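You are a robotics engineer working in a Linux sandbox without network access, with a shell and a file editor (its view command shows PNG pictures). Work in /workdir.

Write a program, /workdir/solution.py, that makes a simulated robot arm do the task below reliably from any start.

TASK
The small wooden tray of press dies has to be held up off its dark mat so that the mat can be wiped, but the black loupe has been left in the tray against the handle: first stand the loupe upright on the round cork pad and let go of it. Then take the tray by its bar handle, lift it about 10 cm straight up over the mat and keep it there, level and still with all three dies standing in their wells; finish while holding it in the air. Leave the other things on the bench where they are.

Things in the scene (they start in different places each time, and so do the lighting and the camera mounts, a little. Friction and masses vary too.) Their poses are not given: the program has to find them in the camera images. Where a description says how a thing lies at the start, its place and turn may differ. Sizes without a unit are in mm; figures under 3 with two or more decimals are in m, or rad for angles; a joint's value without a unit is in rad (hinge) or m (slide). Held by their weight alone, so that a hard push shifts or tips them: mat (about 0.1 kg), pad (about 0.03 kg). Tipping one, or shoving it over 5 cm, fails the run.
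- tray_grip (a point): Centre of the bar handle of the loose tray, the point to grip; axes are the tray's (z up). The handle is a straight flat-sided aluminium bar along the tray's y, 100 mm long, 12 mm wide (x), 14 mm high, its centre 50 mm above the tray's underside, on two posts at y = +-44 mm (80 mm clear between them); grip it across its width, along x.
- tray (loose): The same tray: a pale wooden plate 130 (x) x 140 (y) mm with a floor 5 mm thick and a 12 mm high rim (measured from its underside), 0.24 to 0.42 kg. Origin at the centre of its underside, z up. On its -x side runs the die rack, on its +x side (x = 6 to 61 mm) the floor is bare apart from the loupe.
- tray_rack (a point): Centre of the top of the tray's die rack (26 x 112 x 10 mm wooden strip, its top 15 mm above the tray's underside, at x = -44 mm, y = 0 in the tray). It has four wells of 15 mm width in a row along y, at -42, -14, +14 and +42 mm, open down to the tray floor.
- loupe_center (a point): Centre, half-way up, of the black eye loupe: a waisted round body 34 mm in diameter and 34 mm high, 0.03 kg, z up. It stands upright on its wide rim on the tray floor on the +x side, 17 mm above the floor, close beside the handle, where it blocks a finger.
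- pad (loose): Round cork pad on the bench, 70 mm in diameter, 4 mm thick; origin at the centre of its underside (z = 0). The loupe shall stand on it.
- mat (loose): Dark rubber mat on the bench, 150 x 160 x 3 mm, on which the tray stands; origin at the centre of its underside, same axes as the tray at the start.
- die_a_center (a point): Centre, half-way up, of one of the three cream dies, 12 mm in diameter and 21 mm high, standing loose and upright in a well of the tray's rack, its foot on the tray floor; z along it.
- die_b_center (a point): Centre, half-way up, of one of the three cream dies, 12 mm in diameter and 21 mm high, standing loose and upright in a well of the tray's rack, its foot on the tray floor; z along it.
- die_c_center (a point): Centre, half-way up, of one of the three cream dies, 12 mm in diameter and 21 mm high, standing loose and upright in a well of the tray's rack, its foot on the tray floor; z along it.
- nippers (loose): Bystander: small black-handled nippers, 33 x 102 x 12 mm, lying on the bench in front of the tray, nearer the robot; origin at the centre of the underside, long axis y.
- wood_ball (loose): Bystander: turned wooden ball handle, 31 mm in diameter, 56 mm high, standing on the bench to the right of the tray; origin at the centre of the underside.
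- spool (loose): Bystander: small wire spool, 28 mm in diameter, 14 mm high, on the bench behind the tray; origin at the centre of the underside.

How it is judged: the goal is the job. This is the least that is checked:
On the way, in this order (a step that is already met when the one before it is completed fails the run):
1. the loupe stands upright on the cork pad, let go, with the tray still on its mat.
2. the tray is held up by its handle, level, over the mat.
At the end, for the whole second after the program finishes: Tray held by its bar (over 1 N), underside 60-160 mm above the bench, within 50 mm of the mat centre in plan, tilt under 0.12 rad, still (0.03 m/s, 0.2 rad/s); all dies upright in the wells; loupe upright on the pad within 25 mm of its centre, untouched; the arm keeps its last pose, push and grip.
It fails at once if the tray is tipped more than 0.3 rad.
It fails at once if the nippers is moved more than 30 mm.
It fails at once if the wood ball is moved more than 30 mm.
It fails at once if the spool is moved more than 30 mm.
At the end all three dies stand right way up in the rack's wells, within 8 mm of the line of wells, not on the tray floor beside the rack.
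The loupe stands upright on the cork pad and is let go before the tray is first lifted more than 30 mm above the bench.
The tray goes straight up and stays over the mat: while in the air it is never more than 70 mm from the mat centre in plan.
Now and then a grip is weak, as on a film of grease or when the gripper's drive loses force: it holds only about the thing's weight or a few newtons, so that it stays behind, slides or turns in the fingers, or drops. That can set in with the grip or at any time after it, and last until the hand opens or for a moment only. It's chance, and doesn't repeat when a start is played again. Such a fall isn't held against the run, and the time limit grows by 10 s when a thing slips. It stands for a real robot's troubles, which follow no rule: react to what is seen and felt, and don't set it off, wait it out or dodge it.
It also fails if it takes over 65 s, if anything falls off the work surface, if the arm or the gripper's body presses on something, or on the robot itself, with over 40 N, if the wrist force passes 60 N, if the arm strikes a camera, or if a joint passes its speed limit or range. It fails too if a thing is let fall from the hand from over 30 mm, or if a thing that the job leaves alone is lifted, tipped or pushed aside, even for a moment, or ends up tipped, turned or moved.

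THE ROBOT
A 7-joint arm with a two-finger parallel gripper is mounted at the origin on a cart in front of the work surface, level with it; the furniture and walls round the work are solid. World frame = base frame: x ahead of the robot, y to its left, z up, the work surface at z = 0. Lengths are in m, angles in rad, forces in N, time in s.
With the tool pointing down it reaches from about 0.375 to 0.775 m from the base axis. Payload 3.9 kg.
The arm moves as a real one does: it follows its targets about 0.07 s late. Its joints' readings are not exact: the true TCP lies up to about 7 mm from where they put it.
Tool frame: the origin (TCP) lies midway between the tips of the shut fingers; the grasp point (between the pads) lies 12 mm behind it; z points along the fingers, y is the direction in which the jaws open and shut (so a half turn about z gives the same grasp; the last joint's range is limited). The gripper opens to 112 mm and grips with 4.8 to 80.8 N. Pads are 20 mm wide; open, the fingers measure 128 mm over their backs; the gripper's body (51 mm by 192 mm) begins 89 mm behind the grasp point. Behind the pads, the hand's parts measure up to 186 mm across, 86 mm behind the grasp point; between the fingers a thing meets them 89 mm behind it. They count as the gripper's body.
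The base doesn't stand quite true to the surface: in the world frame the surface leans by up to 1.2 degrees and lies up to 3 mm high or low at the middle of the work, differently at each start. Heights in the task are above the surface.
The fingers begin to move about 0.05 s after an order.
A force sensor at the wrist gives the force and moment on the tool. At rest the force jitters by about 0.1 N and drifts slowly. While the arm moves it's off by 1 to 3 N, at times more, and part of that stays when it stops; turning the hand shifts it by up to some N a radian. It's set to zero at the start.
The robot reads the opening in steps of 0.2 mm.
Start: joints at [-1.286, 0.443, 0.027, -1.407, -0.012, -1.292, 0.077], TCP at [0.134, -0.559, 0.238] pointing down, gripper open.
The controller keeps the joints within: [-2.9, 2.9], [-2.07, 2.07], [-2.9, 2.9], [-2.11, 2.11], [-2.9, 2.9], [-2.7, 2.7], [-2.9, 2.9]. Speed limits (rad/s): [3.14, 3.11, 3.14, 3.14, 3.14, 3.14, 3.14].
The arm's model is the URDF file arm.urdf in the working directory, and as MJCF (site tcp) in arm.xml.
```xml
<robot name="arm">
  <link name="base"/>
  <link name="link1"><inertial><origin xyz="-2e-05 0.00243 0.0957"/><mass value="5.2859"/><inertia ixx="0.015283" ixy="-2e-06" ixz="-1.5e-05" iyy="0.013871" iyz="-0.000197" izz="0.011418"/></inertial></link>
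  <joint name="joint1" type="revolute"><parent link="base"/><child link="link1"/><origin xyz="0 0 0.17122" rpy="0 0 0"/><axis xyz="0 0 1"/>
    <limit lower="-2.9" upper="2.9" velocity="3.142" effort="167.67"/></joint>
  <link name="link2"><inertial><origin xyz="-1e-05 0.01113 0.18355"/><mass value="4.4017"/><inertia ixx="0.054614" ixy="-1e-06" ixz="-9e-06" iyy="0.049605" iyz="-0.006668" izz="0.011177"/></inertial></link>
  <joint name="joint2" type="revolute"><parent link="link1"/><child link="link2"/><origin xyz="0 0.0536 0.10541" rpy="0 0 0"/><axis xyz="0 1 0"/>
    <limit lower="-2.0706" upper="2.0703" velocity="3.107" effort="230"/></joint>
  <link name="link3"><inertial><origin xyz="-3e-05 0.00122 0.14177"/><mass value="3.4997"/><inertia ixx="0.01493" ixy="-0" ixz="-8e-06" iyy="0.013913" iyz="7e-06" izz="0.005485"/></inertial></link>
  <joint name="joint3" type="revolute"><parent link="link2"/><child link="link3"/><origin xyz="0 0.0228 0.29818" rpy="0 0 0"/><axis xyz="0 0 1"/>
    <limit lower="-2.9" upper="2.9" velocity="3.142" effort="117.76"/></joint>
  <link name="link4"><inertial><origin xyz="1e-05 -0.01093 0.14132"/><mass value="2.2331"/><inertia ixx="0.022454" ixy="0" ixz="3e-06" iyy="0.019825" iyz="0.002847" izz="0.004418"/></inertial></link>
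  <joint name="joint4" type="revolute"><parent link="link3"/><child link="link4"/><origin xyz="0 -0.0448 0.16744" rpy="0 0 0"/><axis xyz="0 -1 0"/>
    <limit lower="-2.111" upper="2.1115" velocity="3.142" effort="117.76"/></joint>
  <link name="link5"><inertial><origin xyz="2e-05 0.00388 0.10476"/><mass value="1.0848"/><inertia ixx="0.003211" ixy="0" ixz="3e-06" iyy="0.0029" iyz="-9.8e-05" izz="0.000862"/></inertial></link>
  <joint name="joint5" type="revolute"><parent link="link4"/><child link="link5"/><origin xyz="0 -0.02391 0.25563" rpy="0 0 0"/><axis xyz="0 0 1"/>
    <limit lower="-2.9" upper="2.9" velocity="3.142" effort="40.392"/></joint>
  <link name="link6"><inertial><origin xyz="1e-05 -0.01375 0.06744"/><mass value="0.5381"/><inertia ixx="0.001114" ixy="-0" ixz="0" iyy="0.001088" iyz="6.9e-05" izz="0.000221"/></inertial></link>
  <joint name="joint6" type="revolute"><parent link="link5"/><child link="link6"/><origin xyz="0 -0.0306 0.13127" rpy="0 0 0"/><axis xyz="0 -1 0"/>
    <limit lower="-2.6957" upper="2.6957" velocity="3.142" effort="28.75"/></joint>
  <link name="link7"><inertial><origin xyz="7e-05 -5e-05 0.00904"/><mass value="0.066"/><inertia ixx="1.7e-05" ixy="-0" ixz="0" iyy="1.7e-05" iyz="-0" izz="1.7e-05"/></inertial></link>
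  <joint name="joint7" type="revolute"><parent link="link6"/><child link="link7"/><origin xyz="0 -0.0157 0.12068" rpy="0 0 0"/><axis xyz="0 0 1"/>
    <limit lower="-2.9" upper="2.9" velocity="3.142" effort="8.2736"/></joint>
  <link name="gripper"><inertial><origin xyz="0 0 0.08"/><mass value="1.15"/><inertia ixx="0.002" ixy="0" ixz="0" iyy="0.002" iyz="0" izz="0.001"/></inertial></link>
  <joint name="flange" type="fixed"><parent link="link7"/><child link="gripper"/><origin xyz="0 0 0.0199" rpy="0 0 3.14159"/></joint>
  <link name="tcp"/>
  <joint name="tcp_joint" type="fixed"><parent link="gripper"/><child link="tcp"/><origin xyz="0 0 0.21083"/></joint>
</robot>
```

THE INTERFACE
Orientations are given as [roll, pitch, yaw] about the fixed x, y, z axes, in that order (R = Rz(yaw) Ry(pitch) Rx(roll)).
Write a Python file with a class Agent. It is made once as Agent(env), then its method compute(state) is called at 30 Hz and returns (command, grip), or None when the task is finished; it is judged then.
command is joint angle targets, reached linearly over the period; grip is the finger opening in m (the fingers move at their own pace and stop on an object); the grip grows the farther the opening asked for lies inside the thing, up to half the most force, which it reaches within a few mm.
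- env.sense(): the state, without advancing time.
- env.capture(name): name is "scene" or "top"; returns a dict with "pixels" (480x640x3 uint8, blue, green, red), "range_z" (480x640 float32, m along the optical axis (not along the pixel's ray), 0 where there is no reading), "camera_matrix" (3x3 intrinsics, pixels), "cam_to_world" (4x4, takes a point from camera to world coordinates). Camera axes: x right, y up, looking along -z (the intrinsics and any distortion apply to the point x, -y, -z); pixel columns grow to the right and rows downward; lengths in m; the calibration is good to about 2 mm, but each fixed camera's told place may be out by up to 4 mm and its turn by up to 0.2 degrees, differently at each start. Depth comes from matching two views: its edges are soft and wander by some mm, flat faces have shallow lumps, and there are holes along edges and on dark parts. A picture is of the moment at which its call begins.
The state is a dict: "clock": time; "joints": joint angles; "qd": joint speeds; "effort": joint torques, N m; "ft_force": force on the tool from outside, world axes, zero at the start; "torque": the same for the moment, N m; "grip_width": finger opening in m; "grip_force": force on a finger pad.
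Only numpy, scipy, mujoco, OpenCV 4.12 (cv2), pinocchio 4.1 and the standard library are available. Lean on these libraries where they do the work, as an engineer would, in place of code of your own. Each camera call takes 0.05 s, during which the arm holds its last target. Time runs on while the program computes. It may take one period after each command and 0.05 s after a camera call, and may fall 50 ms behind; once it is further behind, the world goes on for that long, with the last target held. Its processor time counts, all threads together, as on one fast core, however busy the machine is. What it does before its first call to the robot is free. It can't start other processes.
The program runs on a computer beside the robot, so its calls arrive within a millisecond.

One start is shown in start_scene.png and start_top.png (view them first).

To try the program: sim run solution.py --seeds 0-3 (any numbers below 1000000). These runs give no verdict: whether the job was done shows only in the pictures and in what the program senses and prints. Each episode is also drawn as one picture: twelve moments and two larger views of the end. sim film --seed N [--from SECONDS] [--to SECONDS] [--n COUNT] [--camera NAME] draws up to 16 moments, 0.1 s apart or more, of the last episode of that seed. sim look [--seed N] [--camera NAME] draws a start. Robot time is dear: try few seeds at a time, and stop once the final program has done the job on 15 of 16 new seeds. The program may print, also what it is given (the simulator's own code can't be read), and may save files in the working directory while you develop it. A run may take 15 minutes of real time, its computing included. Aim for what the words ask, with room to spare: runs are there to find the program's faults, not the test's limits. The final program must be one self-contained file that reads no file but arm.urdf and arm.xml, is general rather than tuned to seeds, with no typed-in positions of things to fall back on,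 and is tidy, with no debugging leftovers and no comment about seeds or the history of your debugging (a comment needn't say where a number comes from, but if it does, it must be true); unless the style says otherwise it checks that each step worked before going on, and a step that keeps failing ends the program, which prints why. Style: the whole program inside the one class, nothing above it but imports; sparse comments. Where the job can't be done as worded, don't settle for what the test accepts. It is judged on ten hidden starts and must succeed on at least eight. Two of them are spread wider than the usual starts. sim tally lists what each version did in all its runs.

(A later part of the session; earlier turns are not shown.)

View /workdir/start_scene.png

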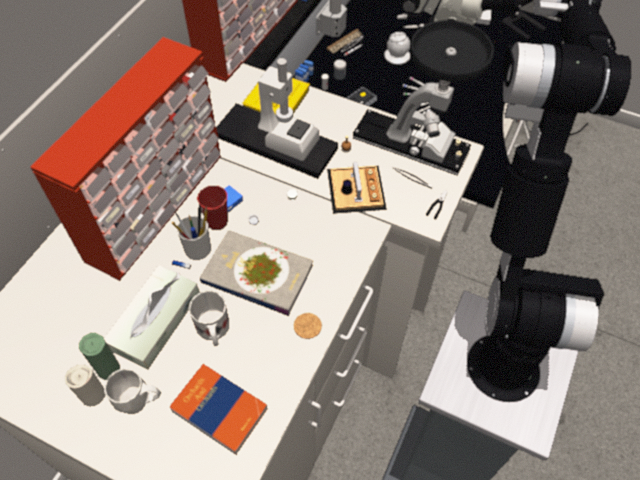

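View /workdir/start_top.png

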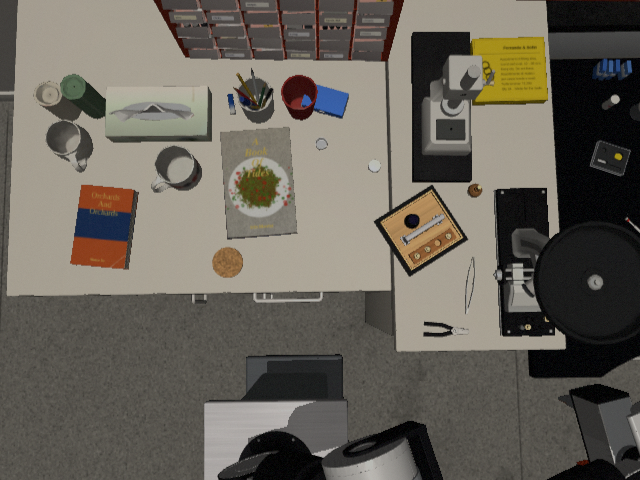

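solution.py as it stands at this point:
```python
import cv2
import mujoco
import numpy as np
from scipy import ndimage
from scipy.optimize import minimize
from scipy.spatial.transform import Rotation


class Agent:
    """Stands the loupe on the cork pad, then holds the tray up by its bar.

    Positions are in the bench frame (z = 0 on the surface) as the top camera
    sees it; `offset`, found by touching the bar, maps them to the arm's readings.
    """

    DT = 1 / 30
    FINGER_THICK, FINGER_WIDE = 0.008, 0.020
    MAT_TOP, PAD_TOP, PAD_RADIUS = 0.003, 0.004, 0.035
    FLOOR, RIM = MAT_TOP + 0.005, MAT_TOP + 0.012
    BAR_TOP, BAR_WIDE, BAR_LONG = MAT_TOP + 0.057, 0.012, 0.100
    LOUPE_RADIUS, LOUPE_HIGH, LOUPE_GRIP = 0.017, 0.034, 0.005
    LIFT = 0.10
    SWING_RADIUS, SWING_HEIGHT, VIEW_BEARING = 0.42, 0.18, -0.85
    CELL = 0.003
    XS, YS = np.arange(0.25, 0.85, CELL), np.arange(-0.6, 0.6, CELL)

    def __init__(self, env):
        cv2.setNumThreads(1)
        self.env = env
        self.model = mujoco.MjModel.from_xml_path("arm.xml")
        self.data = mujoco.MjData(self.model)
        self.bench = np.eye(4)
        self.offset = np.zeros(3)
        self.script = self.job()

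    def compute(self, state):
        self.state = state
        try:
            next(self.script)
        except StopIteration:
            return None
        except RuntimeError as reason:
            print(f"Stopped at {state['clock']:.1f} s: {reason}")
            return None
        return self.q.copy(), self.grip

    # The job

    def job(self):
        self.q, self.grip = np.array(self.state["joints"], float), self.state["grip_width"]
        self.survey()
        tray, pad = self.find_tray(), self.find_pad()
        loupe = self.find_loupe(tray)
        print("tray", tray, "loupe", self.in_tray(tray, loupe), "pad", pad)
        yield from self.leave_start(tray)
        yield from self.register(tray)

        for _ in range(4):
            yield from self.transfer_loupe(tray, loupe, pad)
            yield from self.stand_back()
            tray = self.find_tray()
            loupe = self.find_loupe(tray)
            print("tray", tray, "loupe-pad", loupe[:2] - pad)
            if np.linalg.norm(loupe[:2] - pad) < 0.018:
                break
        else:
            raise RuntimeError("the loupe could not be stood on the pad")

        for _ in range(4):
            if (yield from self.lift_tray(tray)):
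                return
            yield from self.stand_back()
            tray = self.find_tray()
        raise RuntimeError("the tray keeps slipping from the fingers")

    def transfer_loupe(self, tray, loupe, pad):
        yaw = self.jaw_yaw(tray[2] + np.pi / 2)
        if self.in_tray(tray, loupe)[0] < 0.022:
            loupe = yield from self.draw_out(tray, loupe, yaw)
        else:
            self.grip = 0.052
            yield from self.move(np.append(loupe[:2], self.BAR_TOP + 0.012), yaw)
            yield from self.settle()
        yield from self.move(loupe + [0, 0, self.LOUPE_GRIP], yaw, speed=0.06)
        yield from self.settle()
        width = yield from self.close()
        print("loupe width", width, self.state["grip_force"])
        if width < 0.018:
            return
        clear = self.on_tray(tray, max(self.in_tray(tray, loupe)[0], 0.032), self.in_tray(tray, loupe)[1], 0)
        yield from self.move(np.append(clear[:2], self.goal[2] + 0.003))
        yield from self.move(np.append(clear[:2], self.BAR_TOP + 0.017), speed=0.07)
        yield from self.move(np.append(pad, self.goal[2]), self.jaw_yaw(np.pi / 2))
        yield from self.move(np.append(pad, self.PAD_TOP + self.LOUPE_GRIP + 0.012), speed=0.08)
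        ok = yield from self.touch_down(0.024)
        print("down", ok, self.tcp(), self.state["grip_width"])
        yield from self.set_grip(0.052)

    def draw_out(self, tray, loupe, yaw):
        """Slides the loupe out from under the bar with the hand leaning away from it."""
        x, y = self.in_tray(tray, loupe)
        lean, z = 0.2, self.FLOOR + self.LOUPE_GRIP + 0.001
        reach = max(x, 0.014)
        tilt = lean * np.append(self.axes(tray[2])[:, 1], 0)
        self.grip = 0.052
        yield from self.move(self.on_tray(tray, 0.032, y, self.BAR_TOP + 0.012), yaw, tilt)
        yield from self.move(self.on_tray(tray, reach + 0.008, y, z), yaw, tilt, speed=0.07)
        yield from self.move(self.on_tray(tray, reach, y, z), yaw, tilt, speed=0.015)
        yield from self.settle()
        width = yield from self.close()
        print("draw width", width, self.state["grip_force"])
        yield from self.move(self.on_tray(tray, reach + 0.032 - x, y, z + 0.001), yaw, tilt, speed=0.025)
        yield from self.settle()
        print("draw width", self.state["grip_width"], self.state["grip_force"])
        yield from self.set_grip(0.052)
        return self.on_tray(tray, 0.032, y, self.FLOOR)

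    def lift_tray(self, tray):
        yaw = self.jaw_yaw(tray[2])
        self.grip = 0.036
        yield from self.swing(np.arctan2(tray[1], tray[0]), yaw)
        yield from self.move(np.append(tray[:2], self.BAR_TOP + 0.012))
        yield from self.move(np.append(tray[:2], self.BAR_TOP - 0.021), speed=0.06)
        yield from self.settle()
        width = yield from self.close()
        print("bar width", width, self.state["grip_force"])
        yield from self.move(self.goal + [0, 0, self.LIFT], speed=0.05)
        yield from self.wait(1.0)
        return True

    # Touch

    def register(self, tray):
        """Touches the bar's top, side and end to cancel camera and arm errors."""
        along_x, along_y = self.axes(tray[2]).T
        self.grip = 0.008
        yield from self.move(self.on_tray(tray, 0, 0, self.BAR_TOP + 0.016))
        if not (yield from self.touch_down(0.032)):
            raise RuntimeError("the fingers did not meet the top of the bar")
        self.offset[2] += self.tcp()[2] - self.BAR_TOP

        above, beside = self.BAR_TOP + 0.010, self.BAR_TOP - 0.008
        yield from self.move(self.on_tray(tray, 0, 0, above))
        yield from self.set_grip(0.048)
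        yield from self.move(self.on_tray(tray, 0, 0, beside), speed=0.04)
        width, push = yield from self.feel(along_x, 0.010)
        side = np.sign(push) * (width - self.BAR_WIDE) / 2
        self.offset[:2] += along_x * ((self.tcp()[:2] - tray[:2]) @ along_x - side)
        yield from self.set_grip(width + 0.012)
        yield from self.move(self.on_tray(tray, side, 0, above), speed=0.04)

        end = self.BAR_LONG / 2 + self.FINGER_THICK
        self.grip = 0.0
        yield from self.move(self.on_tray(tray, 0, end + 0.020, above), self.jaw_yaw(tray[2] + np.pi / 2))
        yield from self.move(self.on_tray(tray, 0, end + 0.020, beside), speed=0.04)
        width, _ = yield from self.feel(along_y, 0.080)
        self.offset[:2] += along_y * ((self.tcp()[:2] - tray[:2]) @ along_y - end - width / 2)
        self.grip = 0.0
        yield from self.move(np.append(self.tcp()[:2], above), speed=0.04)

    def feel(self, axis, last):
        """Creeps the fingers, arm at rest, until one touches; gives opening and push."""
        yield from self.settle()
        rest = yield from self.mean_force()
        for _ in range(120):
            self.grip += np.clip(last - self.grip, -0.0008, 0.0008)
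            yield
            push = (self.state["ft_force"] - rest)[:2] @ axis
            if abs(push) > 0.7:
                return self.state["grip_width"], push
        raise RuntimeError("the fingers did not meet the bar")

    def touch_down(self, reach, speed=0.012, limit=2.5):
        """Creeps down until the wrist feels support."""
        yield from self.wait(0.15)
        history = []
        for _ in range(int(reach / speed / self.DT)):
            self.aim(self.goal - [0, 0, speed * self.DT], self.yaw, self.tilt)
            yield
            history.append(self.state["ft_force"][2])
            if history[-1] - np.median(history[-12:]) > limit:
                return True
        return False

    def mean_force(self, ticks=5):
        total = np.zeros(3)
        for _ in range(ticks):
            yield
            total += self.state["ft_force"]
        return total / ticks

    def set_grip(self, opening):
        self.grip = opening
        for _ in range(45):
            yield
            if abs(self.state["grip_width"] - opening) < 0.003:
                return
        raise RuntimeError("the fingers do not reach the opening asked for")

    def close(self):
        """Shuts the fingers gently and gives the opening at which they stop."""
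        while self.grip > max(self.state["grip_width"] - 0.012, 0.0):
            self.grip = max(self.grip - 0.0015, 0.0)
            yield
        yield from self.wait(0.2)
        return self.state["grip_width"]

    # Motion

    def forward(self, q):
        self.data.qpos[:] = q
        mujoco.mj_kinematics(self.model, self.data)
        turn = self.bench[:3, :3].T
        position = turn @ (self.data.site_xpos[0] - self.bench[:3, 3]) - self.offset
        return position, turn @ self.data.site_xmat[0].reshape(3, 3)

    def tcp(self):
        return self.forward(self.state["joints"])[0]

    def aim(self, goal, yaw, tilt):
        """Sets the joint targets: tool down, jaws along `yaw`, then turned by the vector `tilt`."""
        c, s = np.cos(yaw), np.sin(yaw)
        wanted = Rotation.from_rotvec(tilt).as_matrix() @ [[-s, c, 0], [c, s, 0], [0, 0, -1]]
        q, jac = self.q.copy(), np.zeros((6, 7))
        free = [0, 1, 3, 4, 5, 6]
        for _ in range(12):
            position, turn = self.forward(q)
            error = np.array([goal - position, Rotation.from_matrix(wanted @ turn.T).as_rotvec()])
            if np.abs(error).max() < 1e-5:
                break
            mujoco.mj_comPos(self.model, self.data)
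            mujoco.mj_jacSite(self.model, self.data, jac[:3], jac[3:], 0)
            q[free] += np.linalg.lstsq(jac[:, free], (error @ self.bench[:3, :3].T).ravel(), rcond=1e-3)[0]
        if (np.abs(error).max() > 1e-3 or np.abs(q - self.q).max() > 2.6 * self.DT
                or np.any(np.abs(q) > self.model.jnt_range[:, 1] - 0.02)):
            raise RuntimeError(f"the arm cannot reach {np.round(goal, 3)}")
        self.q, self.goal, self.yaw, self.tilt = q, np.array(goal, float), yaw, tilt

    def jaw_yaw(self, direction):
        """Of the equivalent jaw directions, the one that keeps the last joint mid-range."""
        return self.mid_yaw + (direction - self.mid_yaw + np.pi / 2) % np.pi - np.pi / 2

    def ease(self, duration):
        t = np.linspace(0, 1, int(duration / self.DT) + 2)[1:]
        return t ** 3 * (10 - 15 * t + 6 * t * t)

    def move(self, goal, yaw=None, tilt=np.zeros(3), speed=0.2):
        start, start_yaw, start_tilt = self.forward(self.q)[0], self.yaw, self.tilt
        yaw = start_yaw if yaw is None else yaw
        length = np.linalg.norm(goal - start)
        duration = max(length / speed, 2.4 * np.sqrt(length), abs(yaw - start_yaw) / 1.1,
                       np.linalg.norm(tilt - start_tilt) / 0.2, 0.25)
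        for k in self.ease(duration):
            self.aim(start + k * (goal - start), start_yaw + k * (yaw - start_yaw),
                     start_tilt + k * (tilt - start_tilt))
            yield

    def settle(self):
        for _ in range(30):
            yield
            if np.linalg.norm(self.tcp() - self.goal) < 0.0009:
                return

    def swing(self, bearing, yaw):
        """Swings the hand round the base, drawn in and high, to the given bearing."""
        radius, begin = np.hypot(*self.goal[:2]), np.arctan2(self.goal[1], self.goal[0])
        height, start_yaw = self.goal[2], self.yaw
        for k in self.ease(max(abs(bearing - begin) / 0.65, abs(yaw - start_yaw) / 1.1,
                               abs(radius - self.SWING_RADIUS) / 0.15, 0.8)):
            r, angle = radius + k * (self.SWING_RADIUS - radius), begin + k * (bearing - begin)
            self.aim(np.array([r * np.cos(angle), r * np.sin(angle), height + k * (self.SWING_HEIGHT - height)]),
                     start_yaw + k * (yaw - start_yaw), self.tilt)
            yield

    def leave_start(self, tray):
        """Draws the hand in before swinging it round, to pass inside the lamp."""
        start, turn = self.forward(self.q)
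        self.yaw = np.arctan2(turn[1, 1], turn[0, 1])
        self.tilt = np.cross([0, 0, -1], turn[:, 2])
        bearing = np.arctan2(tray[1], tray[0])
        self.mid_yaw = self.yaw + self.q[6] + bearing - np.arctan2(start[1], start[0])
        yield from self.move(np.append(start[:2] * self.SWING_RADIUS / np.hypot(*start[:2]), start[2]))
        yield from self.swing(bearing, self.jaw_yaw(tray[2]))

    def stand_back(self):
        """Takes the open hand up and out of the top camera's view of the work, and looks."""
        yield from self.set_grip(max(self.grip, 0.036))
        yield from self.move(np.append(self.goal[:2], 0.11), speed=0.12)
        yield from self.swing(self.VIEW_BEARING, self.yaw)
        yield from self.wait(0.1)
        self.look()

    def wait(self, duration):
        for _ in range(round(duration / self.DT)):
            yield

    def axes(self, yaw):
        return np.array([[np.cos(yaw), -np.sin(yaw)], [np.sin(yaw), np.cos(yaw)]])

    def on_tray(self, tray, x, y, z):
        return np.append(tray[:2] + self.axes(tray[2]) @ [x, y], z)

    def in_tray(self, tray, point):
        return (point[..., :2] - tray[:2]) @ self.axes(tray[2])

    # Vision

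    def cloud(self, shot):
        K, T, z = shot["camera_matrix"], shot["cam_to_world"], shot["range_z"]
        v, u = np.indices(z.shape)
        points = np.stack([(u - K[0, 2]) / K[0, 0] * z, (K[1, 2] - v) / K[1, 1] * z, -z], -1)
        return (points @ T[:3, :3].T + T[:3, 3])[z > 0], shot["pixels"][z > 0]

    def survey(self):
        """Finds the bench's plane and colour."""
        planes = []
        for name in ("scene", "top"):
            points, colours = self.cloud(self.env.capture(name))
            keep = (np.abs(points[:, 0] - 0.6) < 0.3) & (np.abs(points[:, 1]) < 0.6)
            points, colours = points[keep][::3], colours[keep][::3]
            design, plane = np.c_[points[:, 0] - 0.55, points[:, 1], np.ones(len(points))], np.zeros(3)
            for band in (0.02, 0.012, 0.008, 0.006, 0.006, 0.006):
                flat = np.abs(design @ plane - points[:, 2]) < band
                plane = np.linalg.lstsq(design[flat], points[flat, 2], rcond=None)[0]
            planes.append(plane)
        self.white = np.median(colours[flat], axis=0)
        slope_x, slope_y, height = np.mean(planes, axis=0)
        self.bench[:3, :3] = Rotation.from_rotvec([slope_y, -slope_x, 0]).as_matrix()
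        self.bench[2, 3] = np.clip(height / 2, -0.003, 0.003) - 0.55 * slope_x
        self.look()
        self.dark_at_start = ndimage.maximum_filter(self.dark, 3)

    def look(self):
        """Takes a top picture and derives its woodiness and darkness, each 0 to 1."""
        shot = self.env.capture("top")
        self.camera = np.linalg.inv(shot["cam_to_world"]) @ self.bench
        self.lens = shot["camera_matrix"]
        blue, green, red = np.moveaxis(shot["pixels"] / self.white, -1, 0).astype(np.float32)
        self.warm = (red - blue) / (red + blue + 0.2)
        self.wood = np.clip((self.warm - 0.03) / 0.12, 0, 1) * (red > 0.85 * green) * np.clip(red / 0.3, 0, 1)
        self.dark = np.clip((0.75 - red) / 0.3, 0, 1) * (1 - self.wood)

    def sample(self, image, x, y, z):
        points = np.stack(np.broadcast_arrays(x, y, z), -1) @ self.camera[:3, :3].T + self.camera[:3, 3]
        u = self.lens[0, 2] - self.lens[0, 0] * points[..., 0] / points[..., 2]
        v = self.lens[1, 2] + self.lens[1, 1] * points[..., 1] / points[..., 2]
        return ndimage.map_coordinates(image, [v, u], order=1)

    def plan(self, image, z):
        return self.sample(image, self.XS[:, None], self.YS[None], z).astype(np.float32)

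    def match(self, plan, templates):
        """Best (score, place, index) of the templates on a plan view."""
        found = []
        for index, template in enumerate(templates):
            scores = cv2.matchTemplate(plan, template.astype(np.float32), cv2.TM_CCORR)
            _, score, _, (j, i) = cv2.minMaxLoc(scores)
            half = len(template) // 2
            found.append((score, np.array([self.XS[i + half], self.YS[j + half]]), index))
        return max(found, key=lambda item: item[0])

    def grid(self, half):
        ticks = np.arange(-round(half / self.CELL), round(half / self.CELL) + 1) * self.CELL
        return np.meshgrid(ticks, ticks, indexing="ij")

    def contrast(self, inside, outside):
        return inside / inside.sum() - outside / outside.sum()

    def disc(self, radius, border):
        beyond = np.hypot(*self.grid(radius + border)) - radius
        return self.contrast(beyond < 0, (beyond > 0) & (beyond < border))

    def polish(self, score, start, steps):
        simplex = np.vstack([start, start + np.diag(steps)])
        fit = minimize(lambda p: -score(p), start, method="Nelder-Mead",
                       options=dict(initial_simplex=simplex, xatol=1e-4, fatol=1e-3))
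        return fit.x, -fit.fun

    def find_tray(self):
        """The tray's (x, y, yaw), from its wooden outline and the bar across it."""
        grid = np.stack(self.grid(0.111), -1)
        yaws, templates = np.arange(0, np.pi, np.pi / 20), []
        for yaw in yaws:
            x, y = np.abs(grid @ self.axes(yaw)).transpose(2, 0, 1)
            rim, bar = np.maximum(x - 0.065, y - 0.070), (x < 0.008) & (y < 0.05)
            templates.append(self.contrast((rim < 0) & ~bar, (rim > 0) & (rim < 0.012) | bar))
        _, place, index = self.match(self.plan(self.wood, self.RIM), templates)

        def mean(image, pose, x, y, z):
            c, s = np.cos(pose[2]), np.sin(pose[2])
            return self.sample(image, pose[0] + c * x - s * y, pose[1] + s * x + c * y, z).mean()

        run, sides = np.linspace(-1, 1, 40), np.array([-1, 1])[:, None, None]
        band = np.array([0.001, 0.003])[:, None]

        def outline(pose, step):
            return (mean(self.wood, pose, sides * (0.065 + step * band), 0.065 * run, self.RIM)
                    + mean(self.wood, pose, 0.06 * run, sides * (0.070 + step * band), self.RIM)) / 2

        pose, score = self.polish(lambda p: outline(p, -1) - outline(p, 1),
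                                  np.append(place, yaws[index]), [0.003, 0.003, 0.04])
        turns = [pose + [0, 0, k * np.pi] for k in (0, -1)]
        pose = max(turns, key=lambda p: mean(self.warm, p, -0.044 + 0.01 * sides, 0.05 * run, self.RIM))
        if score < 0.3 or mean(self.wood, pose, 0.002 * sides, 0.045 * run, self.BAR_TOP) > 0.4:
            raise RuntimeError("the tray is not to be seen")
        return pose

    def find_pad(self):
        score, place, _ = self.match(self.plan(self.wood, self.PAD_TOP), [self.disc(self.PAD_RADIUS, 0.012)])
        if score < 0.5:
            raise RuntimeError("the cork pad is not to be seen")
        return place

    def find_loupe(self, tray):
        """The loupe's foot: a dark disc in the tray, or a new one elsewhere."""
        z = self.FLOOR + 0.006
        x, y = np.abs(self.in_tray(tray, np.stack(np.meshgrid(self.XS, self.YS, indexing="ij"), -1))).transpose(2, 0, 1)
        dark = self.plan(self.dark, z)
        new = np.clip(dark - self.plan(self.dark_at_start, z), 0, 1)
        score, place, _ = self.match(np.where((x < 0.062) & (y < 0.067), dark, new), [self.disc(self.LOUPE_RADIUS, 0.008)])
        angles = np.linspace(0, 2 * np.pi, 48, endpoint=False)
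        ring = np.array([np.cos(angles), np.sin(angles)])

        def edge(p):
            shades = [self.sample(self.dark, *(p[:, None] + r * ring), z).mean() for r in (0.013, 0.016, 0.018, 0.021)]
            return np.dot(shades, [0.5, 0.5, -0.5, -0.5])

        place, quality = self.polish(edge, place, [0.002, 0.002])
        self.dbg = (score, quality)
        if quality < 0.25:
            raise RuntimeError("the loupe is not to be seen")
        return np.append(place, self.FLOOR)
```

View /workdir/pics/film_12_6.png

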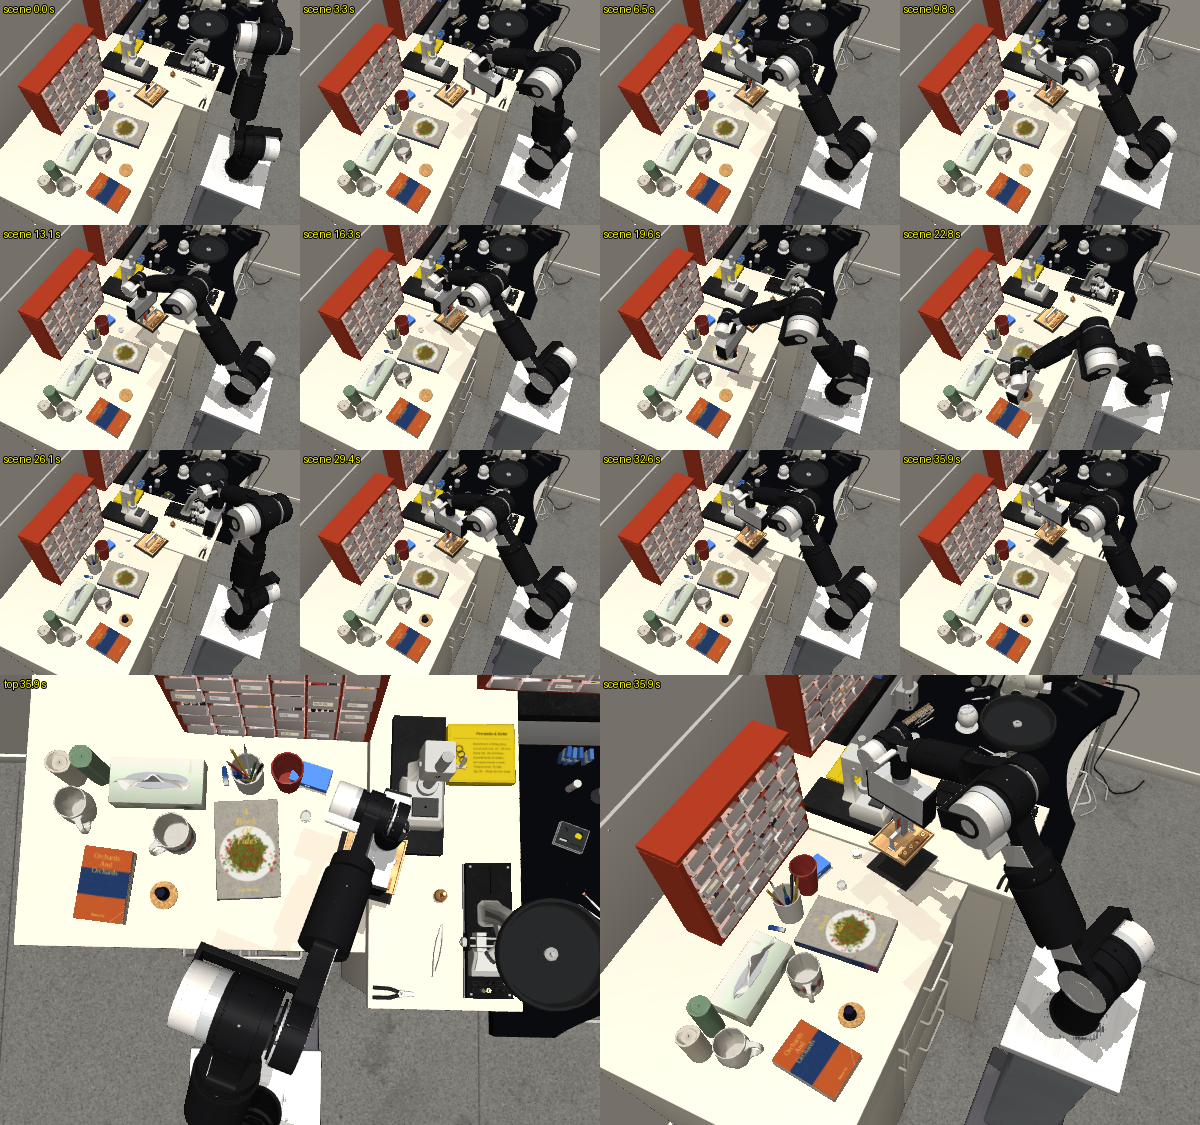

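```bash
cd /workdir; python - <<'E'
s=open('solution.py').read()
a=s.index("    # The job"); b=s.index("    # Touch")
s=s[:a]+'''    # The job

    def job(self):
        self.q, self.grip = np.array(self.state["joints"], float), self.state["grip_width"]
        self.survey()
        tray, pad = self.find_tray(), self.find_pad()
        self.map_heights(tray)
        loupe = self.find_loupe(tray, pad)
        yield from self.leave_start(tray)
        yield from self.register(tray)

        for _ in range(4):
            yield from self.transfer_loupe(tray, loupe, pad)
            yield from self.stand_back()
            tray, pad = self.find_tray(), self.find_pad()
            loupe = self.find_loupe(tray, pad)
            if np.linalg.norm(loupe[:2] - pad) < 0.017:
                break
            print("The loupe is not on the pad yet; fetching it again.")
            yield from self.swing(self.bearing(loupe), self.yaw)
        else:
            raise RuntimeError("the loupe could not be stood on the pad")

        for _ in range(3):
            if (yield from self.lift_tray(tray)):
                print("The loupe is on the pad and the tray is held up.")
                return
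            yield from self.stand_back()
            tray = self.find_tray()
        raise RuntimeError("the tray keeps slipping from the fingers")

    def transfer_loupe(self, tray, loupe, pad):
        """One try at carrying the loupe to the pad; the camera judges it afterwards."""
        x, y = self.in_tray(tray, loupe)
        in_tray = abs(x) < 0.065 and abs(y) < 0.070
        yaw = self.jaw_yaw(tray[2] + np.pi / 2)
        self.grip = 0.054 if in_tray else 0.066
        if in_tray and x < 0.022:
            if not (yield from self.draw_out(tray, x, y, yaw)):
                return
            loupe = self.on_tray(tray, self.LANE, y, self.FLOOR)
        else:
            yield from self.move(np.append(loupe[:2], max(self.BAR_TOP, loupe[2] + self.LOUPE_HIGH) + 0.012), yaw)
        yield from self.move(loupe + [0, 0, self.LOUPE_GRIP], yaw, speed=0.06)

        # In the tray the route runs alongside the bar and round its end, so it can stay low.
        corners = [self.on_tray(tray, self.LANE, along, 0)[:2] for along in (y, 0.09)] if in_tray else [loupe[:2]]
        route = np.vstack([np.linspace(a, b, int(np.linalg.norm(b - a) / 0.002) + 2)
                           for a, b in zip(corners, corners[1:] + [pad])])
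        route = ndimage.gaussian_filter1d(np.pad(route, ((20, 20), (0, 0)), "edge"), 8, axis=0, mode="nearest")
        height = self.clear_height(tray, route) + self.LOUPE_GRIP
        if not (yield from self.take_up(2 * self.LOUPE_RADIUS, np.append(route[0], height))):
            return

        def path(k):
            place = [np.interp(k, np.linspace(0, 1, len(route)), column) for column in route.T]
            return np.append(place, height), yaw + k * (self.jaw_yaw(np.pi / 2) - yaw), np.zeros(3)

        carry = self.follow(path, len(route) * 0.002 / 0.18)
        if not (yield from self.guarded(carry, lambda: self.state["grip_width"] > self.LOUPE_RADIUS)):
            print("The loupe slipped out on the way.")
            return
        yield from self.put_down(self.PAD_TOP + self.LOUPE_GRIP, 0.009)
        yield from self.set_grip(0.054)

    def draw_out(self, tray, x, y, yaw):
        """Slides the loupe out from under the bar, the hand leaning so the tips reach under it."""
        tilt = 0.22 * np.append(self.axes(tray[2])[:, 1], 0)
        reach, z = max(x, 0.015), self.FLOOR + self.LOUPE_GRIP
        yield from self.move(self.on_tray(tray, self.LANE, y, self.BAR_TOP + 0.012), yaw, tilt)
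        yield from self.move(self.on_tray(tray, reach, y, z), yaw, tilt, speed=0.045)
        yield from self.settle()
        yield from self.close()
        slide = self.move(self.on_tray(tray, reach + self.LANE - x, y, z + 0.001), yaw, tilt, speed=0.025)
        held = yield from self.guarded(slide, lambda: self.firm(2 * self.LOUPE_RADIUS))
        yield from self.settle()
        yield from self.set_grip(0.054)
        return held

    def lift_tray(self, tray):
        self.grip = 0.036
        yield from self.swing(self.bearing(tray), self.jaw_yaw(tray[2]))
        yield from self.move(np.append(tray[:2], self.BAR_TOP + 0.012))
        yield from self.move(np.append(tray[:2], self.BAR_TOP - 0.021), speed=0.06)
        return (yield from self.take_up(self.BAR_WIDE, self.goal + [0, 0, self.LIFT], least_weight=1.4))

    # Gripping

    def take_up(self, width, goal, least_weight=0.0):
        """Grips what is between the fingers and lifts it; a weak grip is set down and taken anew."""
        start, opening = self.goal, self.grip
        for _ in range(4):
            yield from self.settle()
            empty = yield from self.mean_force()
            yield from self.close()
            held = yield from self.guarded(self.move(goal, speed=0.055), lambda: self.firm(width))
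            if held and least_weight:
                yield from self.guarded(self.wait(0.4), lambda: self.firm(width))
                weight = empty[2] - (yield from self.mean_force())[2]
                held = self.firm(width) and weight > least_weight
            if held:
                return True
            print(f"Weak grip ({self.state['grip_force']:.0f} N, {self.state['grip_width'] * 1000:.0f} mm); letting go.")
            if self.state["grip_width"] > width / 2:
                yield from self.put_down(start[2], 0.0, start[:2])
            kept = abs(self.state["grip_width"] - width) < 0.003
            yield from self.set_grip(opening)
            if not kept:
                return False
            yield from self.move(start, speed=0.04)
        raise RuntimeError("the grip stays weak")

    def put_down(self, level, overshoot, place=None):
        """Lowers to `level`, feeling for the last part as the thing may have slid in the fingers."""
        place = self.goal[:2] if place is None else place
        yield from self.move(np.append(place, min(self.goal[2], level + 0.022)))
        if (yield from self.touch_down(self.goal[2] - level + overshoot)):
            yield from self.move(self.tcp() + [0, 0, 0.001])

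    def firm(self, width):
        return self.state["grip_force"] > 25 and abs(self.state["grip_width"] - width) < 0.003

    def guarded(self, steps, fine):
        for _ in steps:
            yield
            if not fine():
                return False
        return True

    def set_grip(self, opening):
        self.grip = opening
        for _ in range(45):
            yield
            if abs(self.state["grip_width"] - opening) < 0.003:
                return
        raise RuntimeError("the fingers do not reach the opening asked for")

    def close(self):
        while self.grip > max(self.state["grip_width"] - 0.012, 0.0):
            self.grip = max(self.grip - 0.0015, 0.0)
            yield
        yield from self.wait(0.2)

'''+s[b:]
a=s.index("    def set_grip(self, opening):", s.index("    def mean_force")); b=s.index("    # Motion")
s=s[:a]+s[b:]
a=s.index("    def ease(self"); b=s.index("    def leave_start")
s=s[:a]+'''    def follow(self, path, duration):
        """Runs path(0..1) -> (goal, yaw, tilt) with minimum jerk, slow enough for the wrist."""
        (start, start_yaw, start_tilt), (goal, yaw, tilt) = path(0), path(1)
        wrist = abs(yaw - start_yaw - self.bearing(goal) + self.bearing(start))
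        duration = max(duration, wrist / 1.1, np.linalg.norm(tilt - start_tilt) / 0.2, 0.25)
        for t in np.linspace(0, 1, int(duration / self.DT) + 2)[1:]:
            if np.linalg.norm(self.state["ft_force"]) > 35:
                raise RuntimeError("the hand ran into something")
            self.aim(*path(t ** 3 * (10 - 15 * t + 6 * t * t)))
            yield

    def move(self, goal, yaw=None, tilt=np.zeros(3), speed=0.2):
        start = (self.forward(self.q)[0], self.yaw, self.tilt)
        end = (goal, self.yaw if yaw is None else yaw, tilt)
        length = np.linalg.norm(goal - start[0])
        yield from self.follow(lambda k: [a + k * (b - a) for a, b in zip(start, end)],
                               max(length / speed, 2.4 * np.sqrt(length)))

    def settle(self):
        for _ in range(24):
            yield
            if np.linalg.norm(self.tcp() - self.goal) < 0.0012:
                return

    def swing(self, bearing, yaw):
        """Swings the hand round the base, drawn in and high, to the given bearing."""
        start = np.array([np.hypot(*self.goal[:2]), self.bearing(self.goal), self.goal[2], self.yaw])
        change = np.array([self.SWING_RADIUS, bearing, self.SWING_HEIGHT, yaw]) - start

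        def path(k):
            radius, angle, height, turn = start + k * change
            return np.array([radius * np.cos(angle), radius * np.sin(angle), height]), turn, np.zeros(3)

        yield from self.follow(path, max(abs(change[0]) / 0.15, abs(change[1]) / 0.7, 0.8))

'''+s[b:]
s=s.replace('''        bearing = np.arctan2(tray[1], tray[0])
        self.mid_yaw = self.yaw + self.q[6] + bearing - np.arctan2(start[1], start[0])
''','''        self.mid_yaw = self.yaw + self.q[6] + self.bearing(tray) - self.bearing(start)
''').replace("yield from self.swing(bearing, self.jaw_yaw(tray[2]))","yield from self.swing(self.bearing(tray), self.jaw_yaw(tray[2]))")
s=s.replace('''        yield from self.set_grip(max(self.grip, 0.036))
        yield from self.move(np.append(self.goal[:2], 0.11), speed=0.12)
''','''        yield from self.move(np.append(self.goal[:2], max(self.goal[2], 0.11)), tilt=self.tilt, speed=0.12)
''')
s=s.replace("height]), turn, np.zeros(3)\n\n        yield from self.follow(path, max(abs(change[0])","height]), turn, (1 - k) * tilt\n\n        yield from self.follow(path, max(abs(change[0])")
s=s.replace("self.SWING_HEIGHT, yaw]) - start\n","self.SWING_HEIGHT, yaw]) - start\n        tilt = self.tilt\n")
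s=s.replace('''    def axes(self, yaw):''','''    def bearing(self, point):
        return np.arctan2(point[1], point[0])

    def axes(self, yaw):''')
s=s.replace("LOUPE_GRIP = 0.017, 0.034, 0.005\n    LIFT = 0.10","LOUPE_GRIP = 0.017, 0.034, 0.009\n    LANE, LIFT = 0.036, 0.10")
s=s.replace("    XS, YS = np.arange(0.25, 0.85, CELL), np.arange(-0.6, 0.6, CELL)\n","    XS, YS = np.arange(0.25, 0.85, CELL), np.arange(-0.6, 0.6, CELL)\n    PLACES = np.stack(np.meshgrid(XS, YS, indexing=\"ij\"), -1)\n")
s=s.replace('''            points, colours = self.cloud(self.env.capture(name))
            keep = (np.abs(points[:, 0] - 0.6) < 0.3) & (np.abs(points[:, 1]) < 0.6)
            points, colours = points[keep][::3], colours[keep][::3]
''','''            cloud, colours = self.cloud(self.env.capture(name))
            keep = (np.abs(cloud[:, 0] - 0.6) < 0.3) & (np.abs(cloud[:, 1]) < 0.6)
            points, colours = cloud[keep][::3], colours[keep][::3]
''')
s=s.replace('''        slope_x, slope_y, height =''','''        self.relief = np.c_[cloud[:, :2], cloud[:, 2] - (cloud[:, :2] - [0.55, 0]) @ plane[:2] - plane[2]]
        slope_x, slope_y, height =''')
s=s.replace('''    def look(self):''','''    def map_heights(self, tray):
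        """A height map of the bench, leaving out the tray, which is known better from its model."""
        cells = np.rint((self.relief[:, :2] - self.PLACES[0, 0]) / self.CELL).astype(int)
        inside = np.all((cells >= 0) & (cells < self.PLACES.shape[:2]), axis=1)
        heights = np.zeros(self.PLACES.shape[:2], np.float32)
        np.maximum.at(heights, tuple(cells[inside].T), self.relief[inside, 2])
        self.heights = cv2.medianBlur(heights, 5)
        self.heights[np.all(np.abs(self.in_tray(tray, self.PLACES)) < [0.065, 0.070], axis=-1)] = 0

    def clear_height(self, tray, route):
        """The lowest height at which the loupe's foot clears everything along the route."""
        distance = cKDTree(route).query(self.PLACES, distance_upper_bound=0.04)[0]
        x, y = np.abs(self.in_tray(tray, self.PLACES)).transpose(2, 0, 1)
        over_bar = np.any((distance < 0.025) & (x < self.BAR_WIDE / 2) & (y < self.BAR_LONG / 2))
        return max(self.heights[distance < 0.04].max(), self.BAR_TOP if over_bar else self.RIM) + 0.010

    def look(self):''')
s=s.replace("from scipy.spatial.transform","from scipy.spatial import cKDTree\nfrom scipy.spatial.transform")
a=s.index("    def find_loupe")
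s=s[:a]+'''    def find_loupe(self, tray, pad):
        """The centre of the loupe's foot: a dark disc in the tray, or a new one elsewhere."""
        def in_tray(places):
            return np.all(np.abs(self.in_tray(tray, places)) < [0.062, 0.067], axis=-1)

        dark = self.plan(self.dark, self.RIM)
        new = np.clip(dark - self.plan(self.dark_at_start, self.RIM), 0, 1)
        _, place, _ = self.match(np.where(in_tray(self.PLACES), dark, new), [self.disc(self.LOUPE_RADIUS, 0.008)])
        if in_tray(place):
            foot = self.FLOOR
        elif np.linalg.norm(place - pad) < self.PAD_RADIUS:
            foot = self.PAD_TOP
        else:
            foot = np.median(self.heights[np.linalg.norm(self.PLACES - place, axis=-1) < self.LOUPE_RADIUS])
        angles = np.linspace(0, 2 * np.pi, 48, endpoint=False)
        ring = np.array([np.cos(angles), np.sin(angles)])

        def edge(p):
            shades = [self.sample(self.dark, *(p[:, None] + r * ring), foot + 0.006).mean()
                      for r in (0.013, 0.016, 0.018, 0.021)]
            return np.dot(shades, [0.5, 0.5, -0.5, -0.5])

        place, quality = self.polish(edge, place, [0.002, 0.002])
        self.dbg = quality
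        if quality < 0.25:
            raise RuntimeError("the loupe is not to be seen")
        return np.append(place, foot)
'''
open('solution.py','w').write(s)

d=open('devtail.py').read()
d+='''    def find_loupe(s, tray, pad):
        l=super().find_loupe(tray,pad)
        print(f"t={s.state['clock']:.1f} tray",np.round(tray,4),'loupe',np.round(s.in_tray(tray,l)*1000,1),round(l[2]*1000),'pad',np.round(pad,3),'l-p',np.round((l[:2]-pad)*1000,1),'q',round(s.dbg,2))
        return l
    def clear_height(s,*a):
        h=super().clear_height(*a); print('carry',round(float(h),3)); return h
'''
open('devtail.py','w').write(d)
E
cat solution.py devtail.py > dev.py; sim run dev.py --seeds 2,11,20,33
```

```text
seed 2: ran (37.49 s, 0.16 s of it while the program computed)
  peaks (forces smoothed over 0.04 s; joint_speed as a share of its limit): {'wrist_N': 20.56, 'joint_speed': 0.65}
  printed:
    t=0.0 tray [ 0.5862 -0.2049  0.0444] loupe [14.8  3.3] 8 pad [0.442 0.138] l-p [ 158.8 -339. ] q 0.49
    carry 0.047
    t=28.8 tray [ 0.5862 -0.205   0.0417] loupe [-125.4  350.4] 4 pad [0.442 0.138] l-p [4.3 1.8] q 0.75
    The loupe is on the pad and the tray is held up.
    /workdir/logs/2184733_1946.pkl offset [1.4 4.7 0.6]
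seed 11: ran (37.42 s, 0.18 s of it while the program computed)
  peaks (forces smoothed over 0.04 s; joint_speed as a share of its limit): {'wrist_N': 15.8, 'joint_speed': 0.65}
  printed:
    t=0.0 tray [ 0.4735 -0.216  -0.3748] loupe [14.3  5.8] 8 pad [0.559 0.204] l-p [ -70.1 -419.8] q 0.47
    carry 0.046
    t=28.7 tray [ 0.4685 -0.214  -0.3404] loupe [-53.6 426.8] 4 pad [0.559 0.204] l-p [1.4 2.2] q 0.73
    The loupe is on the pad and the tray is held up.
    /workdir/logs/2184737_1951.pkl offset [-1.5  8.7 -1.6]
seed 20: ran (30.63 s, 0.13 s of it while the program computed)
  peaks (forces smoothed over 0.04 s; joint_speed as a share of its limit): {'wrist_N': 20.71, 'joint_speed': 0.65}
  printed:
    t=0.0 tray [ 0.4975 -0.2902  0.1672] loupe [ 33.9 -14.3] 8 pad [0.454 0.006] l-p [  79.4 -304.7] q 0.75
    carry 0.032
    t=22.4 tray [ 0.4972 -0.291   0.1639] loupe [  8.  298.8] 4 pad [0.454 0.006] l-p [ 2.3 -1. ] q 0.78
    The loupe is on the pad and the tray is held up.
    /workdir/logs/2184693_1949.pkl offset [-6.   7.8 -1.2]
seed 33: ran (37.98 s, 0.32 s of it while the program computed)
  peaks (forces smoothed over 0.04 s; joint_speed as a share of its limit): {'wrist_N': 21.75, 'joint_speed': 0.65}
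  printed:
    t=0.0 tray [ 0.6161 -0.1995 -0.0027] loupe [ 9.1 11.2] 8 pad [ 0.451 -0.015] l-p [ 174.2 -173.3] q 0.49
    carry 0.045
    t=29.2 tray [ 0.6149 -0.2001 -0.0107] loupe [-165.   185.1] 4 pad [ 0.451 -0.015] l-p [1.  1.7] q 0.72
    The loupe is on the pad and the tray is held up.
    /workdir/logs/2184757_1952.pkl offset [-0.9  5.3 -3.3]
seed 2 drawn, picture: /workdir/pics/film_16_2.png
seed 11 drawn, picture: /workdir/pics/film_16_11.png
seed 20 drawn, picture: /workdir/pics/film_16_20.png
seed 33 drawn, picture: /workdir/pics/film_16_33.png
4 run
```

```bash
cd /workdir; cat > ev.py <<'E'
import pickle,sys,numpy as np
from scipy.ndimage import median_filter
np.set_printoptions(precision=1,suppress=True,linewidth=200)
for f in sys.argv[1:]:
    log,shots=pickle.load(open(f,'rb'));print(f)
    F=np.array([l[0]['ft_force'] for l in log]);D=F-median_filter(F,(61,1))
    g=np.array([l[0]['grip_force'] for l in log]);w=np.array([l[0]['grip_width'] for l in log]);c=np.array([l[3] for l in log])
    hit=((g>0.05)&(c>w-.002))|(np.linalg.norm(D,axis=1)>5)
    weak=(g<30)&(c<w-.011)&(np.abs(np.gradient(w))<2e-4)
    for nm,h in(('hit',hit),('weak',weak)):
      e=np.flatnonzero(np.diff(np.r_[0,h,0]))
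      for a,b in zip(e[::2],e[1::2]):
        k=a+np.argmax(np.linalg.norm(D[a:b],axis=1))
        if nm=='hit' and b-a<=1 and g[a]>30: continue
        print(f"  {nm} {log[a][0]['clock']:.2f}+{(b-a)/30:.2f}",D[k],f"g{g[a:b].max():.1f} w{w[k]*1000:.1f} z{log[k][1][2]*1000:.0f}",' '.join(log[a][5][-3:]))
E
python ev.py logs/21847*.pkl logs/2184693*
```

```text
logs/2184733_1946.pkl
  hit 5.34+0.27 [-1.4  1.6 10.6] g5.2 w8.0 z60 job:58 register:199 touch_down:240
  hit 8.31+0.10 [-6.3  0.5  5.6] g2.9 w14.8 z52 job:58 register:210 set_grip:181
  hit 12.38+0.03 [0. 0. 0.] g0.2 w31.0 z52 job:58 register:217 feel:228
  hit 16.51+0.20 [ 0.4  0.7 10.3] g40.4 w33.6 z17 transfer_loupe:87 draw_out:123 guarded:173
  hit 17.31+0.10 [-0.   0.1 -0.6] g40.4 w33.6 z17 transfer_loupe:87 draw_out:125 set_grip:181
  hit 25.74+0.37 [-3.   2.  21.4] g40.4 w33.6 z14 put_down:166 move:303 follow:297
  hit 33.23+0.10 [-7.6  1.3  6.4] g3.3 w14.3 z38 lift_tray:133 take_up:143 close:189
  weak 2.71+0.03 [0.4 0.5 0. ] g0.0 w112.1 z182 register:198 move:303 follow:297
  weak 8.97+0.03 [ 0.1 -0.2  0.6] g0.0 w27.7 z67 register:215 move:303 follow:297
  weak 28.84+0.03 [0.2 0.8 0.2] g0.0 w53.9 z180 lift_tray:130 swing:322 follow:297
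logs/2184737_1951.pkl
  hit 5.40+0.20 [-1.8  2.5 16.1] g8.0 w8.0 z60 register:204 move:303 follow:297
  hit 7.97+0.07 [ 1.  -0.2 -0.5] g0.9 w21.1 z52 job:58 register:210 set_grip:181
  hit 14.37+0.63 [ 5.2 -1.9  4.9] g2.6 w53.9 z32 draw_out:119 move:303 follow:297
  hit 16.10+0.07 [-1.9  1.5  7.8] g40.4 w33.6 z17 transfer_loupe:87 draw_out:123 guarded:173
  hit 16.83+0.10 [-0.2  0.2 -0.4] g40.4 w33.6 z18 transfer_loupe:87 draw_out:125 set_grip:181
  hit 25.57+0.37 [-2.5  0.4 14.6] g40.4 w33.6 z14 put_down:166 move:303 follow:297
  weak 2.80+0.03 [0.5 0.  0. ] g0.0 w112.1 z182 register:198 move:303 follow:297
  weak 8.63+0.03 [-0.3  0.2  0.9] g0.0 w33.2 z68 register:215 move:303 follow:297
  weak 28.73+0.03 [0.7 0.2 0.1] g0.0 w53.9 z181 lift_tray:130 swing:322 follow:297
logs/2184757_1952.pkl
  hit 6.00+0.23 [-0.9  0.9  7. ] g3.5 w8.0 z60 register:204 move:303 follow:297
  hit 9.03+0.07 [ 1.7 -0.  -0.5] g1.1 w13.1 z52 job:58 register:210 set_grip:181
  hit 15.80+0.27 [2.6 0.2 2.6] g1.5 w53.9 z17 draw_out:119 move:303 follow:297
  hit 18.63+0.10 [ 0.1  0.1 -0.4] g40.4 w34.2 z18 transfer_loupe:87 draw_out:125 set_grip:181
  hit 26.53+0.37 [-2.1  2.6 21.9] g40.4 w33.6 z13 put_down:166 move:303 follow:297
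  weak 2.93+0.03 [ 0.9  1.  -0.3] g0.0 w112.1 z182 register:198 move:303 follow:297
  weak 9.70+0.03 [0.2 0.9 0.6] g0.0 w26.0 z67 register:215 move:303 follow:297
  weak 29.17+0.03 [ 0.5  0.1 -0.1] g0.0 w53.9 z180 lift_tray:130 swing:322 follow:297
logs/2184693_1949.pkl
  hit 5.12+0.20 [-1.6  2.3 13.5] g6.8 w8.0 z60 register:204 move:303 follow:297
  hit 7.72+0.07 [ 1.5  1.7 -0.4] g0.8 w21.1 z52 job:58 register:210 set_grip:181
  hit 19.68+0.37 [-2.5  2.2 21.8] g40.4 w33.4 z13 put_down:166 move:303 follow:297
  weak 2.42+0.03 [ 0.3  0.3 -0.2] g0.0 w112.1 z182 register:198 move:303 follow:297
  weak 8.38+0.03 [0.3 0.5 1. ] g0.0 w33.2 z67 register:215 move:303 follow:297
  weak 22.35+0.03 [ 0.1 -0.1 -0.1] g0.0 w53.9 z180 lift_tray:130 swing:322 follow:297
```

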